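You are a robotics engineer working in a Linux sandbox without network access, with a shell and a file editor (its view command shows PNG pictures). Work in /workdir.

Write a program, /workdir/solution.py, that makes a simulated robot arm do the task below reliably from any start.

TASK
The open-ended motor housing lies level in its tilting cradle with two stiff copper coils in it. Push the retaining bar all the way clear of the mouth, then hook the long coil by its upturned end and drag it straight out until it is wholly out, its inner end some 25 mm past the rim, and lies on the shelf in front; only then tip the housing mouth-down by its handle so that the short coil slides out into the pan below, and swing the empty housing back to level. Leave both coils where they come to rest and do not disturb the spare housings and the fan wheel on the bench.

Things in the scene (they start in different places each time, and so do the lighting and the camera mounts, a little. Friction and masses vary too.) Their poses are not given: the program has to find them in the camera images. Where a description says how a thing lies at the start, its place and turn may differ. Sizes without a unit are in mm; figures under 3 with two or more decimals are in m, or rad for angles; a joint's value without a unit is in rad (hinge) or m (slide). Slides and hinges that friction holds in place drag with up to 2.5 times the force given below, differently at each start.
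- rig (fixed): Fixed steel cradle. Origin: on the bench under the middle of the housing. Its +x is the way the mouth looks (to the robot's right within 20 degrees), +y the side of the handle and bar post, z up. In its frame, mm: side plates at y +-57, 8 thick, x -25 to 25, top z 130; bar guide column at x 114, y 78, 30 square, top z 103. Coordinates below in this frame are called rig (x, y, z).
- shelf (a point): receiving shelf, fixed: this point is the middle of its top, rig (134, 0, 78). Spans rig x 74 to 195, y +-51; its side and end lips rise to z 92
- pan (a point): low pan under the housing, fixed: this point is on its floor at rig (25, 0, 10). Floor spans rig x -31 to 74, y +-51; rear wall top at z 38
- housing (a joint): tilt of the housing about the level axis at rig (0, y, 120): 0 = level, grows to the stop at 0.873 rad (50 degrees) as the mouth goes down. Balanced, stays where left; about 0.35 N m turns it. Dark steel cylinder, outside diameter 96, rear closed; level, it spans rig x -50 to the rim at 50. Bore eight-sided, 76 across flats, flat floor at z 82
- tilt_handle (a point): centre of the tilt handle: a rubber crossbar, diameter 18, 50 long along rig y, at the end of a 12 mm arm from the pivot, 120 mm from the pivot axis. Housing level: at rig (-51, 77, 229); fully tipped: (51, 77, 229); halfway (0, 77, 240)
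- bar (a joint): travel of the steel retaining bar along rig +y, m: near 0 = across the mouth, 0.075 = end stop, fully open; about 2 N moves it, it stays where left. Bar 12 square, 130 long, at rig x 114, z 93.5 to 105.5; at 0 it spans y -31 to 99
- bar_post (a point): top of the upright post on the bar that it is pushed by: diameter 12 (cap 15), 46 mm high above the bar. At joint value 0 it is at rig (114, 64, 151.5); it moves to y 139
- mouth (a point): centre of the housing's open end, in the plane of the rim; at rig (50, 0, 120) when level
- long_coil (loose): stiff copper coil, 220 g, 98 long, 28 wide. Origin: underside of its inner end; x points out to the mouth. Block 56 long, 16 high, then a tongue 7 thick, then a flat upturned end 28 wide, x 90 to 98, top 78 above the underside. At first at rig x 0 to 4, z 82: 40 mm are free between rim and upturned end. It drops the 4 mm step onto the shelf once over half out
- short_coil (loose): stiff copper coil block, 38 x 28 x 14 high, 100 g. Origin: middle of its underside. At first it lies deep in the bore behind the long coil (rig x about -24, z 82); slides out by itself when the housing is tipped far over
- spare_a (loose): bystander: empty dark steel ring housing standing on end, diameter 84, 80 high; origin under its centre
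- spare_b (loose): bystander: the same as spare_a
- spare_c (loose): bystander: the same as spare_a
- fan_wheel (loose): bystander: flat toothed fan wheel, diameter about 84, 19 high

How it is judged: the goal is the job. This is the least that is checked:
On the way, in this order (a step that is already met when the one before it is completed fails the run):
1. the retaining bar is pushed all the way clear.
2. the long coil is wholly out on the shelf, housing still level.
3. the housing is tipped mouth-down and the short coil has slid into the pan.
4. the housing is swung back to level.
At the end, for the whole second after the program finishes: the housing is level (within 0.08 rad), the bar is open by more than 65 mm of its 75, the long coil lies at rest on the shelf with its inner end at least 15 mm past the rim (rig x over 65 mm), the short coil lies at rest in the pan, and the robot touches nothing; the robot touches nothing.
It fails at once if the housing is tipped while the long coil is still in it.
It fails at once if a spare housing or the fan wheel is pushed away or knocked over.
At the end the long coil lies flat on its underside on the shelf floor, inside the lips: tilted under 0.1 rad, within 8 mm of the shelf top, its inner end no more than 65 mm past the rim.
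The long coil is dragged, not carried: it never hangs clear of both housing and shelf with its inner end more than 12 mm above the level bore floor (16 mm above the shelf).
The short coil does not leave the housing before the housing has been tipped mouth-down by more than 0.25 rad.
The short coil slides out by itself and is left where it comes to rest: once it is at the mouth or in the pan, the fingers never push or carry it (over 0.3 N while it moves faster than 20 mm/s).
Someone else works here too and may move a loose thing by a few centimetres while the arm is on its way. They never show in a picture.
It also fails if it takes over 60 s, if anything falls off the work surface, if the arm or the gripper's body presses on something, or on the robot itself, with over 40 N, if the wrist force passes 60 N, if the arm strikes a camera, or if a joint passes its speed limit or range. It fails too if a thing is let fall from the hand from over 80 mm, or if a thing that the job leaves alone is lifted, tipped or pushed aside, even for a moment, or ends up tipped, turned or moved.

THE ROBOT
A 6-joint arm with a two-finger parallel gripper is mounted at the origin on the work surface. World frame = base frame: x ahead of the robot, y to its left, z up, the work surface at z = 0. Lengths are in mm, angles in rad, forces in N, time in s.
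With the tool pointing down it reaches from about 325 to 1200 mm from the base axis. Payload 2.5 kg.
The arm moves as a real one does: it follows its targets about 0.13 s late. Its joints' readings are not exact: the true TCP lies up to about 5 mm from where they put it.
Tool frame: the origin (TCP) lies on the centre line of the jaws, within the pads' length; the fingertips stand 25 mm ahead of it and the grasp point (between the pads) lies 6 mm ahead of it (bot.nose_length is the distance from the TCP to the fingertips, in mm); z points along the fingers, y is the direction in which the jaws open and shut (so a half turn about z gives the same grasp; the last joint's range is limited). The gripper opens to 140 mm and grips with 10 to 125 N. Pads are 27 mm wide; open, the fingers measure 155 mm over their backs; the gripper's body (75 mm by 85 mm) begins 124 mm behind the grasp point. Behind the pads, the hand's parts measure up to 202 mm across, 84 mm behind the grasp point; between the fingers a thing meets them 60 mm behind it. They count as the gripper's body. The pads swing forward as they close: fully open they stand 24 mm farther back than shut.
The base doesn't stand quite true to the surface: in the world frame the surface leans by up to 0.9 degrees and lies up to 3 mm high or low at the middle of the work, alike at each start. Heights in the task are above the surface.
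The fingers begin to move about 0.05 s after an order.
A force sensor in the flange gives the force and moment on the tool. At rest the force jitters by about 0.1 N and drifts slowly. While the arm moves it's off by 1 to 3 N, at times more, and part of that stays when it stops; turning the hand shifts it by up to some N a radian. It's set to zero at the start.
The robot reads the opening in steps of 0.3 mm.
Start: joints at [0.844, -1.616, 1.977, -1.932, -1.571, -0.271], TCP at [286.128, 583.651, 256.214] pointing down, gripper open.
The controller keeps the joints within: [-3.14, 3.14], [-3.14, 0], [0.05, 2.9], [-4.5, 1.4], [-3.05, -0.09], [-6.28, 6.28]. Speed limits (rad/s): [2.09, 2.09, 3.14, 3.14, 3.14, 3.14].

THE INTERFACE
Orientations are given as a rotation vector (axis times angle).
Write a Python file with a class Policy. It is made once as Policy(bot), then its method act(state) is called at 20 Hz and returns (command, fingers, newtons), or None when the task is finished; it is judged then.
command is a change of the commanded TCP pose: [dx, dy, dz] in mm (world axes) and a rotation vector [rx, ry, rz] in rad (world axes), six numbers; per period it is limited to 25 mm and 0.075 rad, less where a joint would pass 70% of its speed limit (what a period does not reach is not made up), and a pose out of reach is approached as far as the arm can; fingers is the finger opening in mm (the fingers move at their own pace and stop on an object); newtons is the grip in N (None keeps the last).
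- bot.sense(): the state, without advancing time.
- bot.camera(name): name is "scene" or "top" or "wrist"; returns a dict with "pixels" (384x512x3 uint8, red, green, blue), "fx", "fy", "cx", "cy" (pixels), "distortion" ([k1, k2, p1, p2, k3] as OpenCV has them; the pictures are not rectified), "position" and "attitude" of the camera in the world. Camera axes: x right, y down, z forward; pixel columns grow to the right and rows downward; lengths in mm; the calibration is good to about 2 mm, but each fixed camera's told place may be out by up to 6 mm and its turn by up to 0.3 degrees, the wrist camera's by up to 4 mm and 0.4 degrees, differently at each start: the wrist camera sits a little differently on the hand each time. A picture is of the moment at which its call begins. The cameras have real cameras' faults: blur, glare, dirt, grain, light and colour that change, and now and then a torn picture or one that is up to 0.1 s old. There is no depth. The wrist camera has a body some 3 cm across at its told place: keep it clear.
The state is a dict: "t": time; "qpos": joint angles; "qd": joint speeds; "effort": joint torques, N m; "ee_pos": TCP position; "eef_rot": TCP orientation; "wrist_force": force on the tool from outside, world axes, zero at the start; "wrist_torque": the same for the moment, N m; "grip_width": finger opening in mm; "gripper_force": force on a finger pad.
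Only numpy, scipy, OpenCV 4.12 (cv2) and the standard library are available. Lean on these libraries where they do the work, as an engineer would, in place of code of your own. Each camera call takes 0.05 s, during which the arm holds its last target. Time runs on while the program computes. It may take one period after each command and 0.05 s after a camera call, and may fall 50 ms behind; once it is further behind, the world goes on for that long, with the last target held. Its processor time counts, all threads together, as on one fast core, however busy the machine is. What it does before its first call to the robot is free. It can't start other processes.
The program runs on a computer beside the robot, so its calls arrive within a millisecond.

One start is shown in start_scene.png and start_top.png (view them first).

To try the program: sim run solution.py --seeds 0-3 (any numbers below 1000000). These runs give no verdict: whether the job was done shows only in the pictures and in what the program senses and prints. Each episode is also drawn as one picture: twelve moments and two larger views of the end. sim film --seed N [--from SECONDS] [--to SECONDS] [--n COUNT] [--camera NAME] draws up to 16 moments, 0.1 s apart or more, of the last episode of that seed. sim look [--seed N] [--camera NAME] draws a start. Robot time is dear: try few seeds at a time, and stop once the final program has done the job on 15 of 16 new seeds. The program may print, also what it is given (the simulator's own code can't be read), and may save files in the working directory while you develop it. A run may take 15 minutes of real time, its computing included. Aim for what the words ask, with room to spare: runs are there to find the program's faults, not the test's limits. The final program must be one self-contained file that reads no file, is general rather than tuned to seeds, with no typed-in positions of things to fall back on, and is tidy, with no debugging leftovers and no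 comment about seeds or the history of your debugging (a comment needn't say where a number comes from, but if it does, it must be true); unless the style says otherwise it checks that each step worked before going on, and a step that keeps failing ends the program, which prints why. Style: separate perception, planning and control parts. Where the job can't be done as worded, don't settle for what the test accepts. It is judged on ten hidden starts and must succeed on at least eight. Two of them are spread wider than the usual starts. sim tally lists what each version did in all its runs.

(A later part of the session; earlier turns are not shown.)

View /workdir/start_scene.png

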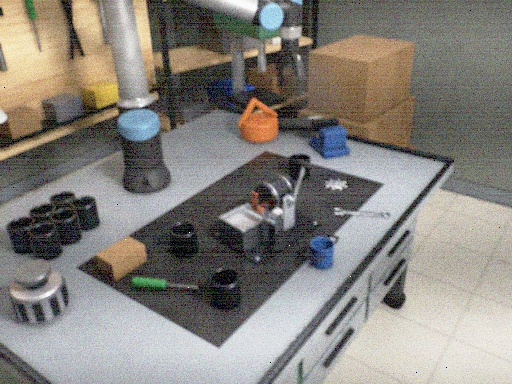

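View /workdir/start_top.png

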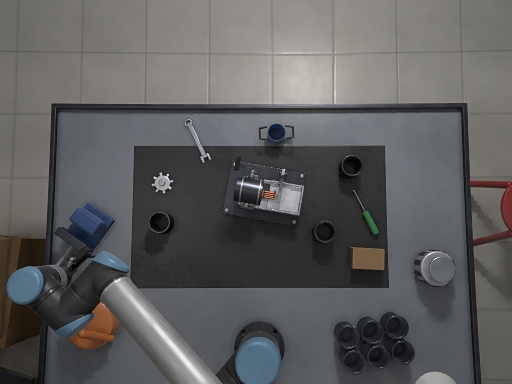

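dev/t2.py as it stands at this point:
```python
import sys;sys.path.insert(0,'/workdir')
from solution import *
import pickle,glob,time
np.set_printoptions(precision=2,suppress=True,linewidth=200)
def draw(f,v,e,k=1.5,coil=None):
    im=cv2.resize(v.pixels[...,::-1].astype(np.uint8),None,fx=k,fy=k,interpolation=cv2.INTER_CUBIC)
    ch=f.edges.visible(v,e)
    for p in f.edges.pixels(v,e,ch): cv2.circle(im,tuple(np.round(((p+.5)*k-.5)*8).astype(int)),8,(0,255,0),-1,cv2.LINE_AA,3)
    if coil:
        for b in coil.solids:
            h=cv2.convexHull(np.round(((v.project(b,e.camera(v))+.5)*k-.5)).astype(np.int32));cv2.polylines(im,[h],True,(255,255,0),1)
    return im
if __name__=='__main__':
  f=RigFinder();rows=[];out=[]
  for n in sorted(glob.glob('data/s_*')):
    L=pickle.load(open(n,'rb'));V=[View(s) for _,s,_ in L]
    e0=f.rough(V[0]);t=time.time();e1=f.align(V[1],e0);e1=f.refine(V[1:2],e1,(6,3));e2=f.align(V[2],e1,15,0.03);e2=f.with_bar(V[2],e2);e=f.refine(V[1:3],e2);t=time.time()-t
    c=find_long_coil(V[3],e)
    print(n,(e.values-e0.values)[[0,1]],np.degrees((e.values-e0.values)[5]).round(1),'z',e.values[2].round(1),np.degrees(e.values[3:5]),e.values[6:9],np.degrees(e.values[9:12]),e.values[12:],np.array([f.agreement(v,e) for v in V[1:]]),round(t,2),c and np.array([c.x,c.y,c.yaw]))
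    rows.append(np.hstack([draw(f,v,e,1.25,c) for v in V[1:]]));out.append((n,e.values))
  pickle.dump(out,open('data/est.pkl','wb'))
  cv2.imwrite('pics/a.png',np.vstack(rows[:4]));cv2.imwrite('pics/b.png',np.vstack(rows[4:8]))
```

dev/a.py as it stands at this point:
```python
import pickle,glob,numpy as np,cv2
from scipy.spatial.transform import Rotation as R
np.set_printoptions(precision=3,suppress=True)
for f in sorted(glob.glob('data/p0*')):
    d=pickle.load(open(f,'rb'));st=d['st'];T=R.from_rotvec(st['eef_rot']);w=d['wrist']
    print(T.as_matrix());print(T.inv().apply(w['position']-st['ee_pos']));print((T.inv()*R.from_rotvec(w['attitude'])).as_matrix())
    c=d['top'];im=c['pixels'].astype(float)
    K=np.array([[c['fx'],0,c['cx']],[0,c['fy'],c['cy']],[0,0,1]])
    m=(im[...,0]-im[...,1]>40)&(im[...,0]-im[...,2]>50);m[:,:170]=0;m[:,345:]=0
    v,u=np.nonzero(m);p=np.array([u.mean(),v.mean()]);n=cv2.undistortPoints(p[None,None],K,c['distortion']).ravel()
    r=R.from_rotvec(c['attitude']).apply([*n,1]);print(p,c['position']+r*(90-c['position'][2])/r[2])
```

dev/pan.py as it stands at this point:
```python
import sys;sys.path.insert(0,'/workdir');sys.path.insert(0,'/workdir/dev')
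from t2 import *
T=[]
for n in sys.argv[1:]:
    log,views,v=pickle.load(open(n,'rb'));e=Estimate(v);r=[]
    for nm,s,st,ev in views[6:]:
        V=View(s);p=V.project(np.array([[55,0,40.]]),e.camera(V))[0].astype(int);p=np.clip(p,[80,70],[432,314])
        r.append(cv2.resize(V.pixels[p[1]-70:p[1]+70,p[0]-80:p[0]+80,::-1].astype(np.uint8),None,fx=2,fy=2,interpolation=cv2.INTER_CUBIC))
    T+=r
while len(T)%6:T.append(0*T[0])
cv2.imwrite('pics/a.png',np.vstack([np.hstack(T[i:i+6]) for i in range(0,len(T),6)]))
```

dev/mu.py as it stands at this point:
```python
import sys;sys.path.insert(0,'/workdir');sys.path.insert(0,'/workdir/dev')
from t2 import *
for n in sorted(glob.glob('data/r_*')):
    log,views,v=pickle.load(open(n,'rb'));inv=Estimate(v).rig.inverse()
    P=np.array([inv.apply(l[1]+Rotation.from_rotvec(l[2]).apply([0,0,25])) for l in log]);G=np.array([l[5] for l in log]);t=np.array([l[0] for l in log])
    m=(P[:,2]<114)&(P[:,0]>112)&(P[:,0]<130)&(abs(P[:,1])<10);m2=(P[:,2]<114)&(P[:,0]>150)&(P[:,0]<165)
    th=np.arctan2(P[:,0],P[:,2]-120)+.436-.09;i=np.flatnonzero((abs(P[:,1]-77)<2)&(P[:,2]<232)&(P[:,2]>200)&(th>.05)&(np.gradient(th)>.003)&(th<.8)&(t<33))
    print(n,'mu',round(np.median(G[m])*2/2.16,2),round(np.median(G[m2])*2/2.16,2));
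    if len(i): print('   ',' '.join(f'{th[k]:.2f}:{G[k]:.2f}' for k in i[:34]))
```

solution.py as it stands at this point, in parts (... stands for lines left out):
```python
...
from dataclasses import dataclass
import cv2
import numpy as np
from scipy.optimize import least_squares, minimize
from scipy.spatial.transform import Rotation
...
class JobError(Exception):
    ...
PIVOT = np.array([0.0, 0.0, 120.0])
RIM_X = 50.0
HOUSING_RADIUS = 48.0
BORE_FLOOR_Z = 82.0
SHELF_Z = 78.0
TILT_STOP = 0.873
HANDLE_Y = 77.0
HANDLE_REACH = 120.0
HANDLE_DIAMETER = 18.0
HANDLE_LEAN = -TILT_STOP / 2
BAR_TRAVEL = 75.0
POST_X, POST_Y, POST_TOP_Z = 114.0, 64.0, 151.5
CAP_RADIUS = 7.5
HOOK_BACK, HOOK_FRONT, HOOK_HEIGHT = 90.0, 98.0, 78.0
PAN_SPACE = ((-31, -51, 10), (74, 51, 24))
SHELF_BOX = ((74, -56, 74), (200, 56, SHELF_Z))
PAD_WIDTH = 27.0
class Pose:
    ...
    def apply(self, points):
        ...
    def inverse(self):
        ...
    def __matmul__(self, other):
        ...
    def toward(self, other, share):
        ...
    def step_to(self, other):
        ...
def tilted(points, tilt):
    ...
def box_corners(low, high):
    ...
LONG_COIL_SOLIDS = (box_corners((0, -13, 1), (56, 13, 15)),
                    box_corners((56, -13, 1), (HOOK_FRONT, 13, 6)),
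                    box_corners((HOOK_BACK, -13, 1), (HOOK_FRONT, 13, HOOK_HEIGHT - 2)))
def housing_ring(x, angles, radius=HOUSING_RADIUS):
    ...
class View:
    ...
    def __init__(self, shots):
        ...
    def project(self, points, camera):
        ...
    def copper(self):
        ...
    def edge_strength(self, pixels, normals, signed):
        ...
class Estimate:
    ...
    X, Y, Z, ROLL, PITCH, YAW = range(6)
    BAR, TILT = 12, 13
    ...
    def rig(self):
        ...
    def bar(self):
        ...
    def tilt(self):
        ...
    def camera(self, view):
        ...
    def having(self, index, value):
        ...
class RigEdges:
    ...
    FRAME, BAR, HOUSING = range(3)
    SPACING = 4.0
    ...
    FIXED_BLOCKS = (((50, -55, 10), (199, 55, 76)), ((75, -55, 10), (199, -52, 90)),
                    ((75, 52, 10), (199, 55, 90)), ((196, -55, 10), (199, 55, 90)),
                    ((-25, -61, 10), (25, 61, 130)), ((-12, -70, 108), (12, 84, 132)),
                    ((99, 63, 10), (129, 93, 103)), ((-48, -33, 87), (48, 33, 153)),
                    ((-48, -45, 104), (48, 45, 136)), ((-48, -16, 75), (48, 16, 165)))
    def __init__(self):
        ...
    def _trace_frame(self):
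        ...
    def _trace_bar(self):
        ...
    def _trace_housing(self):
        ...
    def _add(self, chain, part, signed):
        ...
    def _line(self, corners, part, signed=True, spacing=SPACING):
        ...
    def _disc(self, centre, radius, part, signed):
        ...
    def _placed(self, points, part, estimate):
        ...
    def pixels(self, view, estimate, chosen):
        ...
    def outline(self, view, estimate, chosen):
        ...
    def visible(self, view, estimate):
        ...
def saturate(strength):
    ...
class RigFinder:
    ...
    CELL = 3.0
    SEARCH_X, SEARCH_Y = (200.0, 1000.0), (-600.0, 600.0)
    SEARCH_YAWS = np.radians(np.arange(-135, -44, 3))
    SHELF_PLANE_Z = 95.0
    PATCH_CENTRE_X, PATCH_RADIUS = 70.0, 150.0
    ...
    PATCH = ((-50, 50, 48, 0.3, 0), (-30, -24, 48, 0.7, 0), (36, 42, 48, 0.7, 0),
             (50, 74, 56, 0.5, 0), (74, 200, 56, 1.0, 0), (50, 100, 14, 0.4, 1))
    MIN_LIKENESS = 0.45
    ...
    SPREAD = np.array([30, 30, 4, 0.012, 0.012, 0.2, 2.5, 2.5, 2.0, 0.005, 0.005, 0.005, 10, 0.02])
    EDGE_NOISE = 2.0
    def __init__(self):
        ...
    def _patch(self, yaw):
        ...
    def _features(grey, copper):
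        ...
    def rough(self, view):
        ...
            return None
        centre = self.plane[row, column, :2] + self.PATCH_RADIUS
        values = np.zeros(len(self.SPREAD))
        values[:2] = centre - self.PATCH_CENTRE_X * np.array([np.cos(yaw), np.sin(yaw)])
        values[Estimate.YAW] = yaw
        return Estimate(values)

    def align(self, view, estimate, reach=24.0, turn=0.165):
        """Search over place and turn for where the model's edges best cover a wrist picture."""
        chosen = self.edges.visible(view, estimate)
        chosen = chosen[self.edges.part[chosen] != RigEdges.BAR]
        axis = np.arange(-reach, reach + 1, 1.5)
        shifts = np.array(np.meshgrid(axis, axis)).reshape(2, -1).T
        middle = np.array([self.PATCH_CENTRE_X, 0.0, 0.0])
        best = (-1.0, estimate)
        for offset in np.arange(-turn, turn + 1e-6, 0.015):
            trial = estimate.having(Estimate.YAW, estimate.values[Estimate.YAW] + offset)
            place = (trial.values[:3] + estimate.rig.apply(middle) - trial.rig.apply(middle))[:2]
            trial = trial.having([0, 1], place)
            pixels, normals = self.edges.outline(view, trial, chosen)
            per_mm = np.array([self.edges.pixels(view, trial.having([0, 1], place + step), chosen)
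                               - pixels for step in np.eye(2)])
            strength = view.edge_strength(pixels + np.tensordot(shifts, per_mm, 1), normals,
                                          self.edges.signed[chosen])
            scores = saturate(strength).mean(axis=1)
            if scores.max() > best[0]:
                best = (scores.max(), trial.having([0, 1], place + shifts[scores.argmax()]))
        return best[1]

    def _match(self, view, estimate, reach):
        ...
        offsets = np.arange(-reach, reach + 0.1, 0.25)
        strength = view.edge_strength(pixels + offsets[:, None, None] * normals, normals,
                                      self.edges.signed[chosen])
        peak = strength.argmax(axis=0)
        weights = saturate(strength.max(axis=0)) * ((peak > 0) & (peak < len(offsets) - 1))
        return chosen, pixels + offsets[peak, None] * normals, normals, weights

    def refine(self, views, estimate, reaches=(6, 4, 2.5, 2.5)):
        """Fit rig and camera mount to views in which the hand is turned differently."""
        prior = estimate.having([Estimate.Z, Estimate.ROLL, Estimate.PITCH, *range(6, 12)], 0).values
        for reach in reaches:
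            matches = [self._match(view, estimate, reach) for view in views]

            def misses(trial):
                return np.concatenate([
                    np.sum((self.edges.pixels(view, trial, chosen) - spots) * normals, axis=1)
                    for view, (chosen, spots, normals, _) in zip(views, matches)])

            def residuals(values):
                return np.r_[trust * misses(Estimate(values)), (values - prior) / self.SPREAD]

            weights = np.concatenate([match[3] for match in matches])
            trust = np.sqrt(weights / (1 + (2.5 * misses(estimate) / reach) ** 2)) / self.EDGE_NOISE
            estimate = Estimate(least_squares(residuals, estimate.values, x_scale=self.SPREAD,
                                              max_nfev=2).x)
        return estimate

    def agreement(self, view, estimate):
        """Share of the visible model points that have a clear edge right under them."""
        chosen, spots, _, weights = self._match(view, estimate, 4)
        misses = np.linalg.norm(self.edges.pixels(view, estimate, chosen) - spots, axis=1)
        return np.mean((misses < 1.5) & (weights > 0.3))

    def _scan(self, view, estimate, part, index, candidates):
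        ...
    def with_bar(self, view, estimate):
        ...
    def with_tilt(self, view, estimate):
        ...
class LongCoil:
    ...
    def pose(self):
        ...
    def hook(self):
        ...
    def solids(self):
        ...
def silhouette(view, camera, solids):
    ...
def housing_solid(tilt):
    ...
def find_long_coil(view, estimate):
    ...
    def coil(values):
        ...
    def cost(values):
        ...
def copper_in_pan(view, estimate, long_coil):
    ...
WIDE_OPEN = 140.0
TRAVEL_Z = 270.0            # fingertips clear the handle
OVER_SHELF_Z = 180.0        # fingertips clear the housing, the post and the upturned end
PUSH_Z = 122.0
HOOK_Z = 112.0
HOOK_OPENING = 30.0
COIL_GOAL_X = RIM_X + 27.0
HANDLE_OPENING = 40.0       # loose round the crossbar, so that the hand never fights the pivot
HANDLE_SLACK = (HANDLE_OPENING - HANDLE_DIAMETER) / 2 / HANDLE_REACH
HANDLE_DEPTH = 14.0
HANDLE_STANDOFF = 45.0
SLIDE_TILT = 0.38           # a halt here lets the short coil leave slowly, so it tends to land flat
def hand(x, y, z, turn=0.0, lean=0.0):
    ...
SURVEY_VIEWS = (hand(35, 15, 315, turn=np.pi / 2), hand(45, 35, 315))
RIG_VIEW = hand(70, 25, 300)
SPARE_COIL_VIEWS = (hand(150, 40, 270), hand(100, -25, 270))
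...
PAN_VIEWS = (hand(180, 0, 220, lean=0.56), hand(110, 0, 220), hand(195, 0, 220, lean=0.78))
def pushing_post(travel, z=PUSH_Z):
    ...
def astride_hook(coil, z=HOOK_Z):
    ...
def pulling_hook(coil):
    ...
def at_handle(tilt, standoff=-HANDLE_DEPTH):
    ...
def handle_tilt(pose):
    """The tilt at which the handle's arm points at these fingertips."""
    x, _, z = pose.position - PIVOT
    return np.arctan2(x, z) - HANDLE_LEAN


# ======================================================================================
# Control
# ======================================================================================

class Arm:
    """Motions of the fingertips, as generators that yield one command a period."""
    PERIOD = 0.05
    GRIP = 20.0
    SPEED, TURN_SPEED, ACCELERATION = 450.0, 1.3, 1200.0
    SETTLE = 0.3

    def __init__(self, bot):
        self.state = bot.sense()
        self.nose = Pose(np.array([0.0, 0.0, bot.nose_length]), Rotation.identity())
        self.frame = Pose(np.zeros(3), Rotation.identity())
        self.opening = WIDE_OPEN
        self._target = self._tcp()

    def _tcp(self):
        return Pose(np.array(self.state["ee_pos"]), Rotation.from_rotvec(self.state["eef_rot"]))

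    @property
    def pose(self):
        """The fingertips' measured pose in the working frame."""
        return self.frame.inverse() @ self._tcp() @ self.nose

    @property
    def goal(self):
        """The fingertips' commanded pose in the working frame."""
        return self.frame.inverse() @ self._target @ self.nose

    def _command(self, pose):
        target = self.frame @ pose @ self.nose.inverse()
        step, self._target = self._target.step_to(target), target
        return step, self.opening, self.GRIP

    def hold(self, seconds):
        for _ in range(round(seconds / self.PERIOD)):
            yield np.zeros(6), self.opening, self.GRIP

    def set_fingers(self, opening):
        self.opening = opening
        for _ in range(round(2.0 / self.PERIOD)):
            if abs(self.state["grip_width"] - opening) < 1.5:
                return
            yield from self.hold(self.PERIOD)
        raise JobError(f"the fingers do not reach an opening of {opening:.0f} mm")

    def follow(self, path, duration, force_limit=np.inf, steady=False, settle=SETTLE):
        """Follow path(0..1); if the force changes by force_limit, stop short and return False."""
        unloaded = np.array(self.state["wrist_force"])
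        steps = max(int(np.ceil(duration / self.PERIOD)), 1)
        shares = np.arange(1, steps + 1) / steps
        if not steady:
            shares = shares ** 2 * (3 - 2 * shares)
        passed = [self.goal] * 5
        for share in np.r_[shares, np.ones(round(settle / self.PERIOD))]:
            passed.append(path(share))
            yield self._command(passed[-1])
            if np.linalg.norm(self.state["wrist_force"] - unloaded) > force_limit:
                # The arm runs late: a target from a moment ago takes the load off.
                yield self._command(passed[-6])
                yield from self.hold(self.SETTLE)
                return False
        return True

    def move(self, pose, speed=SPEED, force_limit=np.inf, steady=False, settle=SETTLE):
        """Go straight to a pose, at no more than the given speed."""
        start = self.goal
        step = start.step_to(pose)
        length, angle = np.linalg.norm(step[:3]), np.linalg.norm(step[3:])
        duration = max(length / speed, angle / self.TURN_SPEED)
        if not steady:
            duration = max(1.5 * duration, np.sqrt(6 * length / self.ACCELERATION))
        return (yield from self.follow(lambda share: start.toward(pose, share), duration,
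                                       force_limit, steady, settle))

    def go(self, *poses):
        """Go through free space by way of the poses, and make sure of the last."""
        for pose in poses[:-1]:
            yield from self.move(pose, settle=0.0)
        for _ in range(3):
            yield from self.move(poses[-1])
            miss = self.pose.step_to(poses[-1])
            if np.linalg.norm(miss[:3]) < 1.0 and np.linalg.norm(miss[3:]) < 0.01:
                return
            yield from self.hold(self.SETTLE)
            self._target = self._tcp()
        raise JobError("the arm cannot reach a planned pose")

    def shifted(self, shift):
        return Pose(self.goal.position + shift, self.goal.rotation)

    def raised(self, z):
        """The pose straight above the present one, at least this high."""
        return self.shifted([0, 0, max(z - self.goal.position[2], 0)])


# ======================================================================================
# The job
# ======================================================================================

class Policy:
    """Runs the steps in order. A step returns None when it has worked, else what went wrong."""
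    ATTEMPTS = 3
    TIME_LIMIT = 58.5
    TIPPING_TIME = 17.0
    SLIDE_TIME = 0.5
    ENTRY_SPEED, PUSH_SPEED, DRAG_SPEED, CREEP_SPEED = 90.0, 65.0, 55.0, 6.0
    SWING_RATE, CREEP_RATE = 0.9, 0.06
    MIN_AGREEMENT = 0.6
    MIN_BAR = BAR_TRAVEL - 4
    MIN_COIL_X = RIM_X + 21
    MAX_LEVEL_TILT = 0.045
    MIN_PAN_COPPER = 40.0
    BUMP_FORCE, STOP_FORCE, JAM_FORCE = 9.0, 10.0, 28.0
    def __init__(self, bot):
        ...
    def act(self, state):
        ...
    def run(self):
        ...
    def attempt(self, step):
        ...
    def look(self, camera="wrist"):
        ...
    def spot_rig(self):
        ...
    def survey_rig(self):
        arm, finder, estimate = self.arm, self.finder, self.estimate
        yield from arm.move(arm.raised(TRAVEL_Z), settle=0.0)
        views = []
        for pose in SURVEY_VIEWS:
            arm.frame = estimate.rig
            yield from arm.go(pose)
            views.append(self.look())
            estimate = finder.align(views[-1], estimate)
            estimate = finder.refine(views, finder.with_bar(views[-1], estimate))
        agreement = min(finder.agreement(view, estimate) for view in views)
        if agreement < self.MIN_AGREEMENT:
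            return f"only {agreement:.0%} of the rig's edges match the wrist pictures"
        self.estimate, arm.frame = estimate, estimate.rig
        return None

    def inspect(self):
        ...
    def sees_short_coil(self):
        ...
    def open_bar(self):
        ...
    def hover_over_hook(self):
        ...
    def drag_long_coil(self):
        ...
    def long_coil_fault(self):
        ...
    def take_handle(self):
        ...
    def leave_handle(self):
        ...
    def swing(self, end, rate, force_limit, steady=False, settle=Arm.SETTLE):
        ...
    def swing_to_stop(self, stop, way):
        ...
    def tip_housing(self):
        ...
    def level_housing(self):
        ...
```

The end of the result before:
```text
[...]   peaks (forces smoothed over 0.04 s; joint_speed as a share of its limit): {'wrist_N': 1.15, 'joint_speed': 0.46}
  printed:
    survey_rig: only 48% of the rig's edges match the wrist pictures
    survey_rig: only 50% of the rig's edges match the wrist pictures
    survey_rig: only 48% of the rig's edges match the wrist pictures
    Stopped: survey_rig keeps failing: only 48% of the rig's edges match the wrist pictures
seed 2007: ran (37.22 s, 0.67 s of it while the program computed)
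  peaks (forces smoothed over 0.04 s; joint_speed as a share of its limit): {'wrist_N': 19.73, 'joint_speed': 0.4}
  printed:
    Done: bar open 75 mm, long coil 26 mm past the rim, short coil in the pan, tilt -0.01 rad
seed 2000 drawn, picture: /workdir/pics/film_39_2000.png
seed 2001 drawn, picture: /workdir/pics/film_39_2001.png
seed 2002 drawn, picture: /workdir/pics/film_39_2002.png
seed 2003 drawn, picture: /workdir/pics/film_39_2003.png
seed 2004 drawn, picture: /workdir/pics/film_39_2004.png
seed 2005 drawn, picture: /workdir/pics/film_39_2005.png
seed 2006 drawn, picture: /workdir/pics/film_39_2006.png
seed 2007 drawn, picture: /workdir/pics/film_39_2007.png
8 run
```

```bash
cd /workdir; cat solution.py dev/survey_tail.py > dev/survey.py; mkdir -p data/old; mv data/s_* data/old/; sim run dev/survey.py --seeds 2001,2006 | grep -v drawn; sed -i 's/cv2.imwrite(.pics\/b.png.,np.vstack(rows\[4:8\]))//' dev/t2.py; cp data/est.pkl data/old/; python3 dev/t2.py; sim film --seed 2000 --from 35 --to 41 --n 9 --camera wrist
```

View /workdir/pics/a.png

View /workdir/pics/film_39_2000.png

```text
seed 2001: ran (8.07 s, 0.12 s of it while the program computed)
  peaks (forces smoothed over 0.04 s; joint_speed as a share of its limit): {'wrist_N': 1.92, 'joint_speed': 0.45}
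  printed:
    [603.91424353 116.35062985   0.           0.           0.
      -1.20427718] 0.12500000000000003
seed 2006: ran (8.32 s, 0.12 s of it while the program computed)
  peaks (forces smoothed over 0.04 s; joint_speed as a share of its limit): {'wrist_N': 1.93, 'joint_speed': 0.46}
  printed:
    [512.66351694  -5.09593257   0.           0.           0.
      -1.6231562 ] 0.12500000000000003
2 run
data/s_513_-5.pkl [-7.43  3.4 ] -3.1 z -1.9 [ 0.8  -0.18] [-2.31  2.62 -0.07] [0.45 0.49 0.18] [9.46 0.01] [0.48 0.87 0.79] 0.52 [0.53 0.26 0.01]
data/s_604_116.pkl [1.5 0.4] -3.0 z 0.3 [ 0.92 -0.28] [-0.15 -1.04 -0.08] [0.27 0.32 0.08] [1.32 0.01] [0.61 0.84 0.74] 0.48 [ 0.26 -0.56  0.01]
picture: /workdir/pics/part_0_2000.png
```

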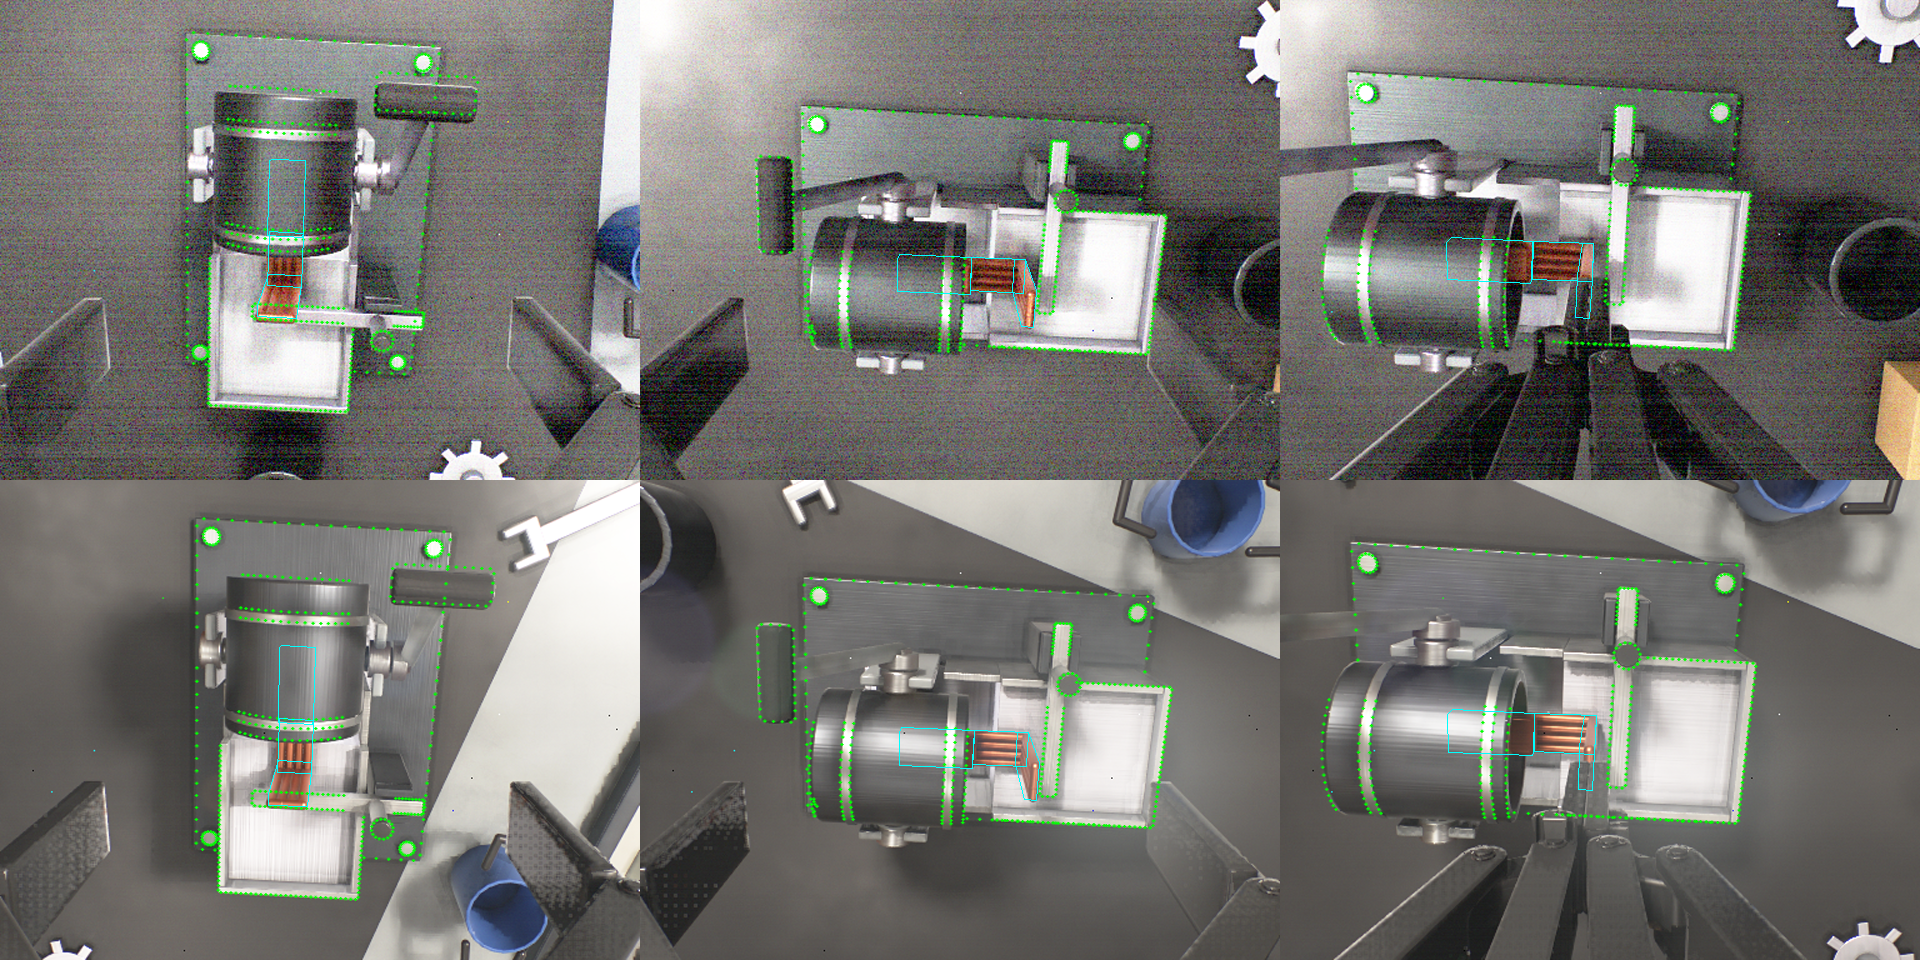

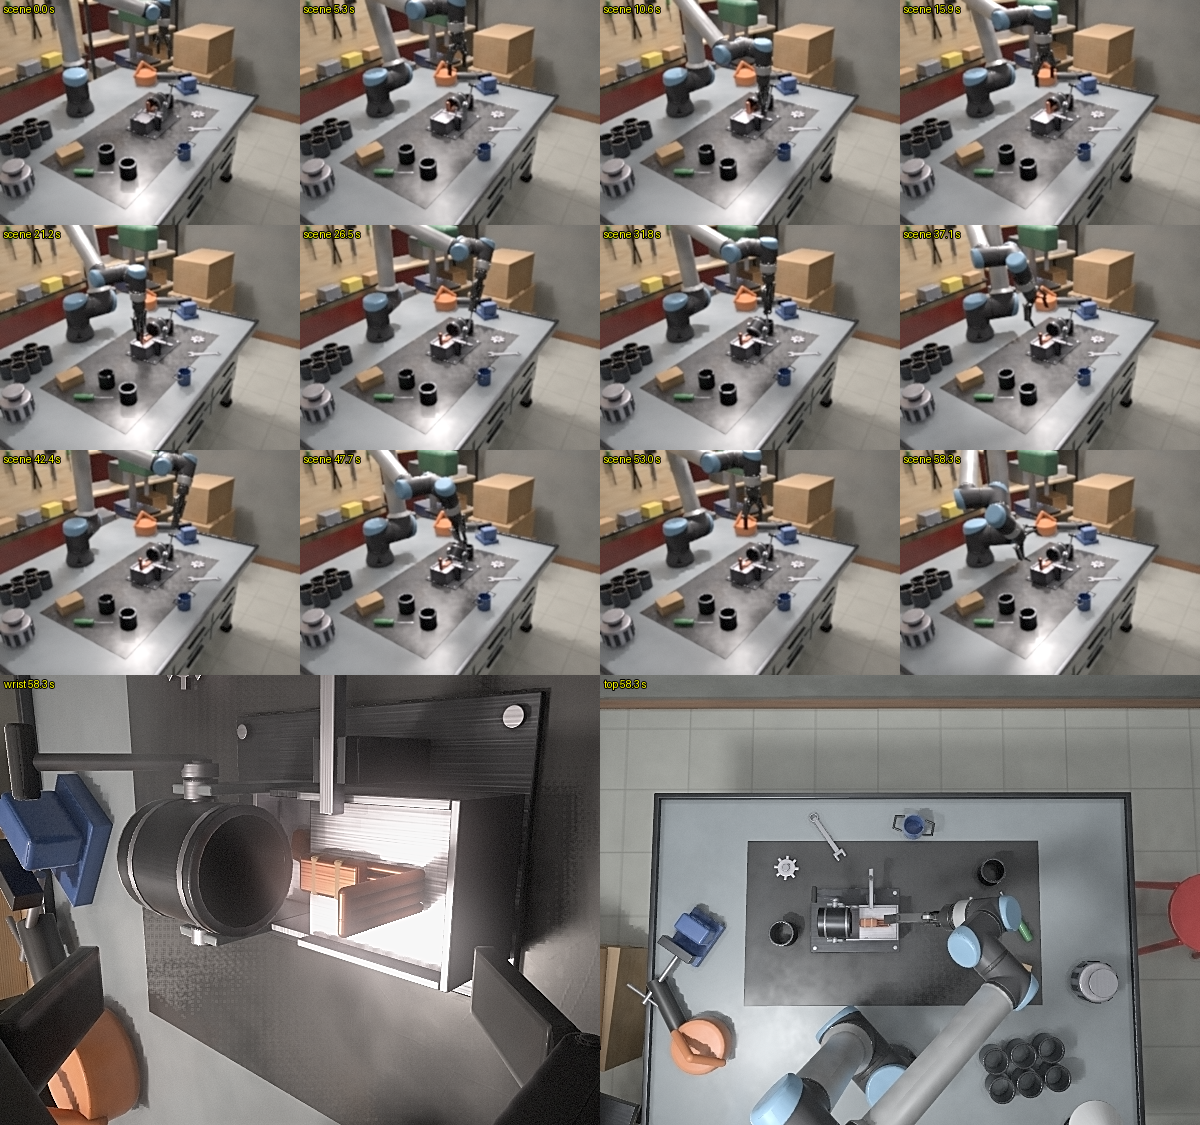

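```bash
cd /workdir; cat solution.py dev/tail.py | sed 's/TIPPING_TIME = 17.0/TIPPING_TIME = 40.0/' > dev/dbg.py; sim run dev/dbg.py --seeds 2000 | tail -12; mv data/old/s_* data/; cat > dev/t7.py <<'E'
import sys;sys.path.insert(0,'/workdir');sys.path.insert(0,'/workdir/dev')
from t2 import *
f=RigFinder()
for n in ['data/s_513_-5.pkl','data/s_604_116.pkl','data/s_526_3.pkl']:
    L=pickle.load(open(n,'rb'));V=[View(s) for _,s,_ in L];e0=f.rough(V[0]);print(n,[np.ptp([s['position'] for s in l[1]],axis=0).max().round(2) for l in L])
    for reaches in ((6,4,2.5,2.5),(10,8,6,4,2.5,2.5),(12,10,10,8,8,6,6,4,4,2.5,2.5)):
        e=e0
        for i in (1,2):
            e=f.align(V[i],e);e=f.refine(V[1:i+1],f.with_bar(V[i],e),reaches)
            print(i,e.values[:3],np.degrees(e.values[3:6]),e.values[6:9],np.degrees(e.values[9:12]),e.values[12:],np.array([f.agreement(v,e) for v in V[1:]]))
E
python3 dev/t7.py
```

```text
      agree 0.88
      agree 0.86
      inspect 16.4 [74.75  0.  ] [ 0.446 -0.842  0.015]
      inspect 24.1 [74.75  0.  ] [75.618 -0.797  0.001]
      stop True 0.041 30.4
      stop True -0.037 34.3
      inspect 36.1 [74.75  0.  ] [76.574 -1.005  0.004]
      pan 58
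    Done: bar open 75 mm, long coil 27 mm past the rim, short coil in the pan, tilt 0.00 rad
    /workdir/data/r_489_184.pkl
seed 2000 drawn, picture: /workdir/pics/film_42_2000.png
1 run
data/s_513_-5.pkl [np.float64(0.0), np.float64(0.03), np.float64(0.02), np.float64(0.05)]
1 [502.05  -4.59  -0.02] [  0.38   0.24 -96.06] [ 0.01  0.01 -0.  ] [-0.04 -0.06 -0.02] [9.31 0.01] [0.87 0.36 0.18]
2 [505.18  -1.64  -1.85] [  0.79  -0.17 -96.07] [-2.34  2.64 -0.06] [0.45 0.49 0.18] [9.46 0.01] [0.48 0.88 0.78]
1 [502.04  -4.57  -0.02] [  0.38   0.24 -96.06] [ 0.01  0.01 -0.  ] [-0.04 -0.07 -0.02] [9.3  0.01] [0.88 0.35 0.16]
2 [506.17  -1.99  -0.37] [  0.6    0.48 -96.02] [ 1.63 -0.8  -0.22] [0.17 0.19 0.01] [9.48 0.01] [0.88 0.88 0.81]
1 [502.04  -4.58  -0.02] [  0.39   0.24 -96.06] [ 0.01  0.01 -0.  ] [-0.04 -0.07 -0.02] [9.24 0.01] [0.88 0.36 0.16]
2 [506.16  -1.99  -0.36] [  0.59   0.48 -96.02] [ 1.63 -0.84 -0.23] [0.17 0.19 0.01] [9.48 0.01] [0.88 0.88 0.8 ]
data/s_604_116.pkl [np.float64(0.0), np.float64(0.03), np.float64(0.02), np.float64(0.05)]
1 [603.23 112.01   1.18] [  0.49  -0.02 -72.04] [ 0.01 -0.11  0.29] [ 0.01 -0.08 -0.02] [1.06 0.01] [0.87 0.29 0.24]
2 [605.41 116.74   0.32] [  0.92  -0.27 -72.04] [-0.13 -1.01 -0.08] [0.27 0.31 0.08] [1.32 0.01] [0.62 0.84 0.75]
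1 [603.22 112.02   1.2 ] [  0.5   -0.02 -72.04] [ 0.01 -0.11  0.29] [ 0.01 -0.08 -0.02] [1.05 0.01] [0.87 0.29 0.23]
2 [605.65 116.77   0.84] [  0.77   0.03 -72.  ] [ 1.81 -2.96 -0.25] [ 0.09  0.15 -0.01] [1.38 0.01] [0.87 0.84 0.73]
1 [603.22 112.02   1.2 ] [  0.5   -0.02 -72.04] [ 0.01 -0.11  0.29] [ 0.01 -0.08 -0.02] [1.06 0.01] [0.87 0.29 0.24]
2 [605.65 116.77   0.83] [  0.77   0.03 -72.  ] [ 1.83 -2.95 -0.25] [ 0.09  0.14 -0.01] [1.39 0.01] [0.87 0.85 0.72]
data/s_526_3.pkl [np.float64(0.0), np.float64(0.03), np.float64(0.02), np.float64(0.04)]
1 [525.56   3.45  -0.03] [   0.47    0.16 -101.21] [ 0.    0.01 -0.01] [-0.02 -0.08 -0.02] [2.86 0.01] [0.88 0.27 0.33]
2 [526.87   5.49  -0.37] [   0.64    0.25 -101.21] [-0.3  -1.17 -0.28] [0.08 0.05 0.02] [3.23 0.01] [0.88 0.86 0.77]
1 [525.56   3.46  -0.02] [   0.48    0.16 -101.21] [ 0.    0.01 -0.  ] [-0.02 -0.08 -0.02] [2.86 0.01] [0.88 0.27 0.32]
2 [526.87   5.49  -0.36] [   0.64    0.26 -101.21] [-0.28 -1.24 -0.29] [0.08 0.05 0.02] [3.23 0.01] [0.88 0.86 0.76]
1 [525.56   3.46  -0.03] [   0.48    0.15 -101.21] [ 0.    0.01 -0.01] [-0.02 -0.08 -0.02] [2.85 0.01] [0.87 0.25 0.33]
2 [526.87   5.49  -0.36] [   0.63    0.26 -101.21] [-0.27 -1.21 -0.28] [0.08 0.05 0.02] [3.24 0.01] [0.88 0.87 0.77]
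```

```bash
cd /workdir; python3 - <<'E'
s=open('solution.py').read()
def rep(a,b):
    global s
    assert a in s,a
    s=s.replace(a,b)
a=s.index('    def refine(');b=s.index('    def agreement')
s=s[:a]+'''    def _solve(self, views, matches, estimate, tolerance):
        """Move the model onto the matched spots; those off by over tolerance pixels count little."""
        prior = estimate.having([Estimate.Z, Estimate.ROLL, Estimate.PITCH, *range(6, 12)], 0).values

        def misses(trial):
            return np.concatenate([
                np.sum((self.edges.pixels(view, trial, chosen) - spots) * normals, axis=1)
                for view, (chosen, spots, normals, _) in zip(views, matches)])

        def residuals(values):
            return np.r_[trust * misses(Estimate(values)), (values - prior) / self.SPREAD]

        weights = np.concatenate([match[3] for match in matches])
        trust = np.sqrt(weights / (1 + (misses(estimate) / tolerance) ** 2)) / self.EDGE_NOISE
        return Estimate(least_squares(residuals, estimate.values, x_scale=self.SPREAD, max_nfev=2).x)

    def _refine(self, views, estimate, reaches):
        for reach in reaches:
            matches = [self._match(view, estimate, reach) for view in views]
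            estimate = self._solve(views, matches, estimate, 0.4 * reach)
        return estimate

    def fit(self, view, estimate):
        """Fit the model to one wrist view, which cannot tell a mounting error from a shift."""
        estimate = self.with_bar(view, self._align(view, estimate))
        return self._refine([view], estimate, (9, 6, 4, 2.5))

    def combine(self, views, fits):
        """Fit rig and camera mount together to views in which the hand is turned differently."""
        matches = [self._match(view, fit, 2.5) for view, fit in zip(views, fits)]
        return self._refine(views, self._solve(views, matches, fits[-1], np.inf), (4, 2.5, 2.5))

'''+s[b:]
rep("def align(","def _align(")
rep('''        views = []
''','''        views, fits = [], []
''')
rep('''            estimate = finder.align(views[-1], estimate)
            estimate = finder.refine(views, finder.with_bar(views[-1], estimate))
''','''            estimate = finder.fit(views[-1], estimate)
            fits.append(estimate)
        estimate = finder.combine(views, fits)
''')
open('solution.py','w').write(s)
E
cat > dev/t7.py <<'E'
import sys;sys.path.insert(0,'/workdir');sys.path.insert(0,'/workdir/dev')
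from t2 import *
f=RigFinder();rng=np.random.default_rng(1)
def fit(V,e):
    a=f.fit(V[1],e);b=f.fit(V[2],a);return f.combine(V[1:3],[a,b])
for n in sorted(glob.glob('data/[sr]_*')):
    L=pickle.load(open(n,'rb'));L=L[1] if 'r_' in n else L;S=[l[1] for l in L[:3]];V=[View(s) for s in S];e0=f.rough(V[0]);t=time.time();e=fit(V,e0);t=time.time()-t
    out=[]
    for k in range(4):   # extra mounting error and a worse first guess
        m=Pose(rng.uniform(-3,3,3)*[1,1,0],Rotation.from_rotvec(rng.uniform(-.005,.005,3)));W=[View(s) for s in S]
        for w in W[1:]: w.pose=w.pose@m
        v=e0.values.copy();v[:2]+=rng.uniform(-6,6,2);x=fit(W,Estimate(v))
        out.append((np.linalg.norm((x.rig.apply([90,0,150])-e.rig.apply([90,0,150]))[:2]),min(f.agreement(w,x) for w in W[1:])))
    out=np.array(out)
    print(n,e.values[2].round(1),np.degrees(e.values[3:5]),e.values[6:9],np.array([f.agreement(v,e) for v in V[1:]]),round(t,2),'perturbed',out[:,0].max().round(1),out[:,1].min().round(2))
E
python3 dev/t7.py; python3 dev/pan.py data/r_489_184.pkl; cp pics/a.png pics/c.png
```

View /workdir/pics/c.png

View /workdir/pics/part_0_2000.png

```text
data/r_404_160.pkl -2.8 [0.46 0.08] [-1.86 -1.5  -0.95] [0.87 0.86] 0.74 perturbed 0.3 0.84
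data/r_424_-68.pkl -2.6 [0.68 0.48] [-3.27 -1.71 -0.93] [0.88 0.88] 0.68 perturbed 0.2 0.87
data/r_471_147.pkl -2.1 [0.5  0.57] [-0.38 -2.6  -0.96] [0.87 0.87] 0.8 perturbed 0.2 0.87
data/r_489_184.pkl -0.6 [0.46 0.36] [ 0.3  -0.53 -0.25] [0.88 0.87] 0.92 perturbed 0.1 0.86
data/r_527_6.pkl -0.5 [0.65 0.28] [-0.39 -1.   -0.29] [0.89 0.82] 0.8 perturbed 0.2 0.82
data/r_540_184.pkl -0.1 [0.55 0.09] [ 1.39 -1.8  -0.32] [0.92 0.88] 0.9 perturbed 0.1 0.87
data/r_544_127.pkl 2.0 [0.39 0.55] [-2.31  0.06  0.53] [0.83 0.87] 0.72 perturbed 0.3 0.83
data/r_580_-37.pkl -2.3 [0.43 0.71] [-1.55  0.21 -0.57] [0.89 0.84] 0.74 perturbed 0.1 0.83
data/r_594_-57.pkl 1.4 [0.5  0.49] [-1.94 -2.04  0.04] [0.83 0.82] 0.7 perturbed 0.2 0.82
data/r_602_172.pkl -0.8 [0.51 0.19] [ 1.76  1.07 -0.04] [0.86 0.79] 0.7 perturbed 0.2 0.79
data/r_623_4.pkl -0.6 [0.45 0.43] [ 0.28 -0.35 -0.2 ] [0.91 0.87] 0.66 perturbed 0.2 0.87
data/s_473_149.pkl -2.1 [0.52 0.56] [-0.51 -2.66 -0.96] [0.86 0.88] 0.73 perturbed 0.2 0.86
data/s_513_-5.pkl -0.4 [0.59 0.48] [ 1.65 -0.77 -0.21] [0.88 0.88] 0.89 perturbed 0.2 0.88
data/s_526_3.pkl -0.4 [0.63 0.25] [-0.28 -1.25 -0.29] [0.88 0.87] 0.69 perturbed 0.2 0.86
data/s_532_194.pkl 0.0 [0.55 0.1 ] [ 1.27 -2.06 -0.33] [0.91 0.89] 0.66 perturbed 0.3 0.88
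data/s_540_124.pkl 2.0 [0.43 0.43] [-2.46 -0.48  0.43] [0.83 0.87] 0.64 perturbed 0.2 0.83
data/s_556_-17.pkl 0.7 [0.74 0.26] [-1.16 -0.56  0.1 ] [0.86 0.87] 0.56 perturbed 0.2 0.86
data/s_572_-37.pkl -2.2 [0.45 0.68] [-1.66  0.06 -0.55] [0.9  0.86] 0.56 perturbed 0.2 0.87
data/s_591_70.pkl -0.8 [0.47 0.38] [-1.62  1.63  0.04] [0.88 0.88] 0.64 perturbed 0.2 0.86
data/s_597_-56.pkl 1.4 [0.48 0.55] [-1.74 -1.66  0.1 ] [0.84 0.85] 0.69 perturbed 0.2 0.83
data/s_604_116.pkl 0.8 [0.77 0.03] [ 1.82 -2.95 -0.25] [0.87 0.84] 0.68 perturbed 0.2 0.83
```

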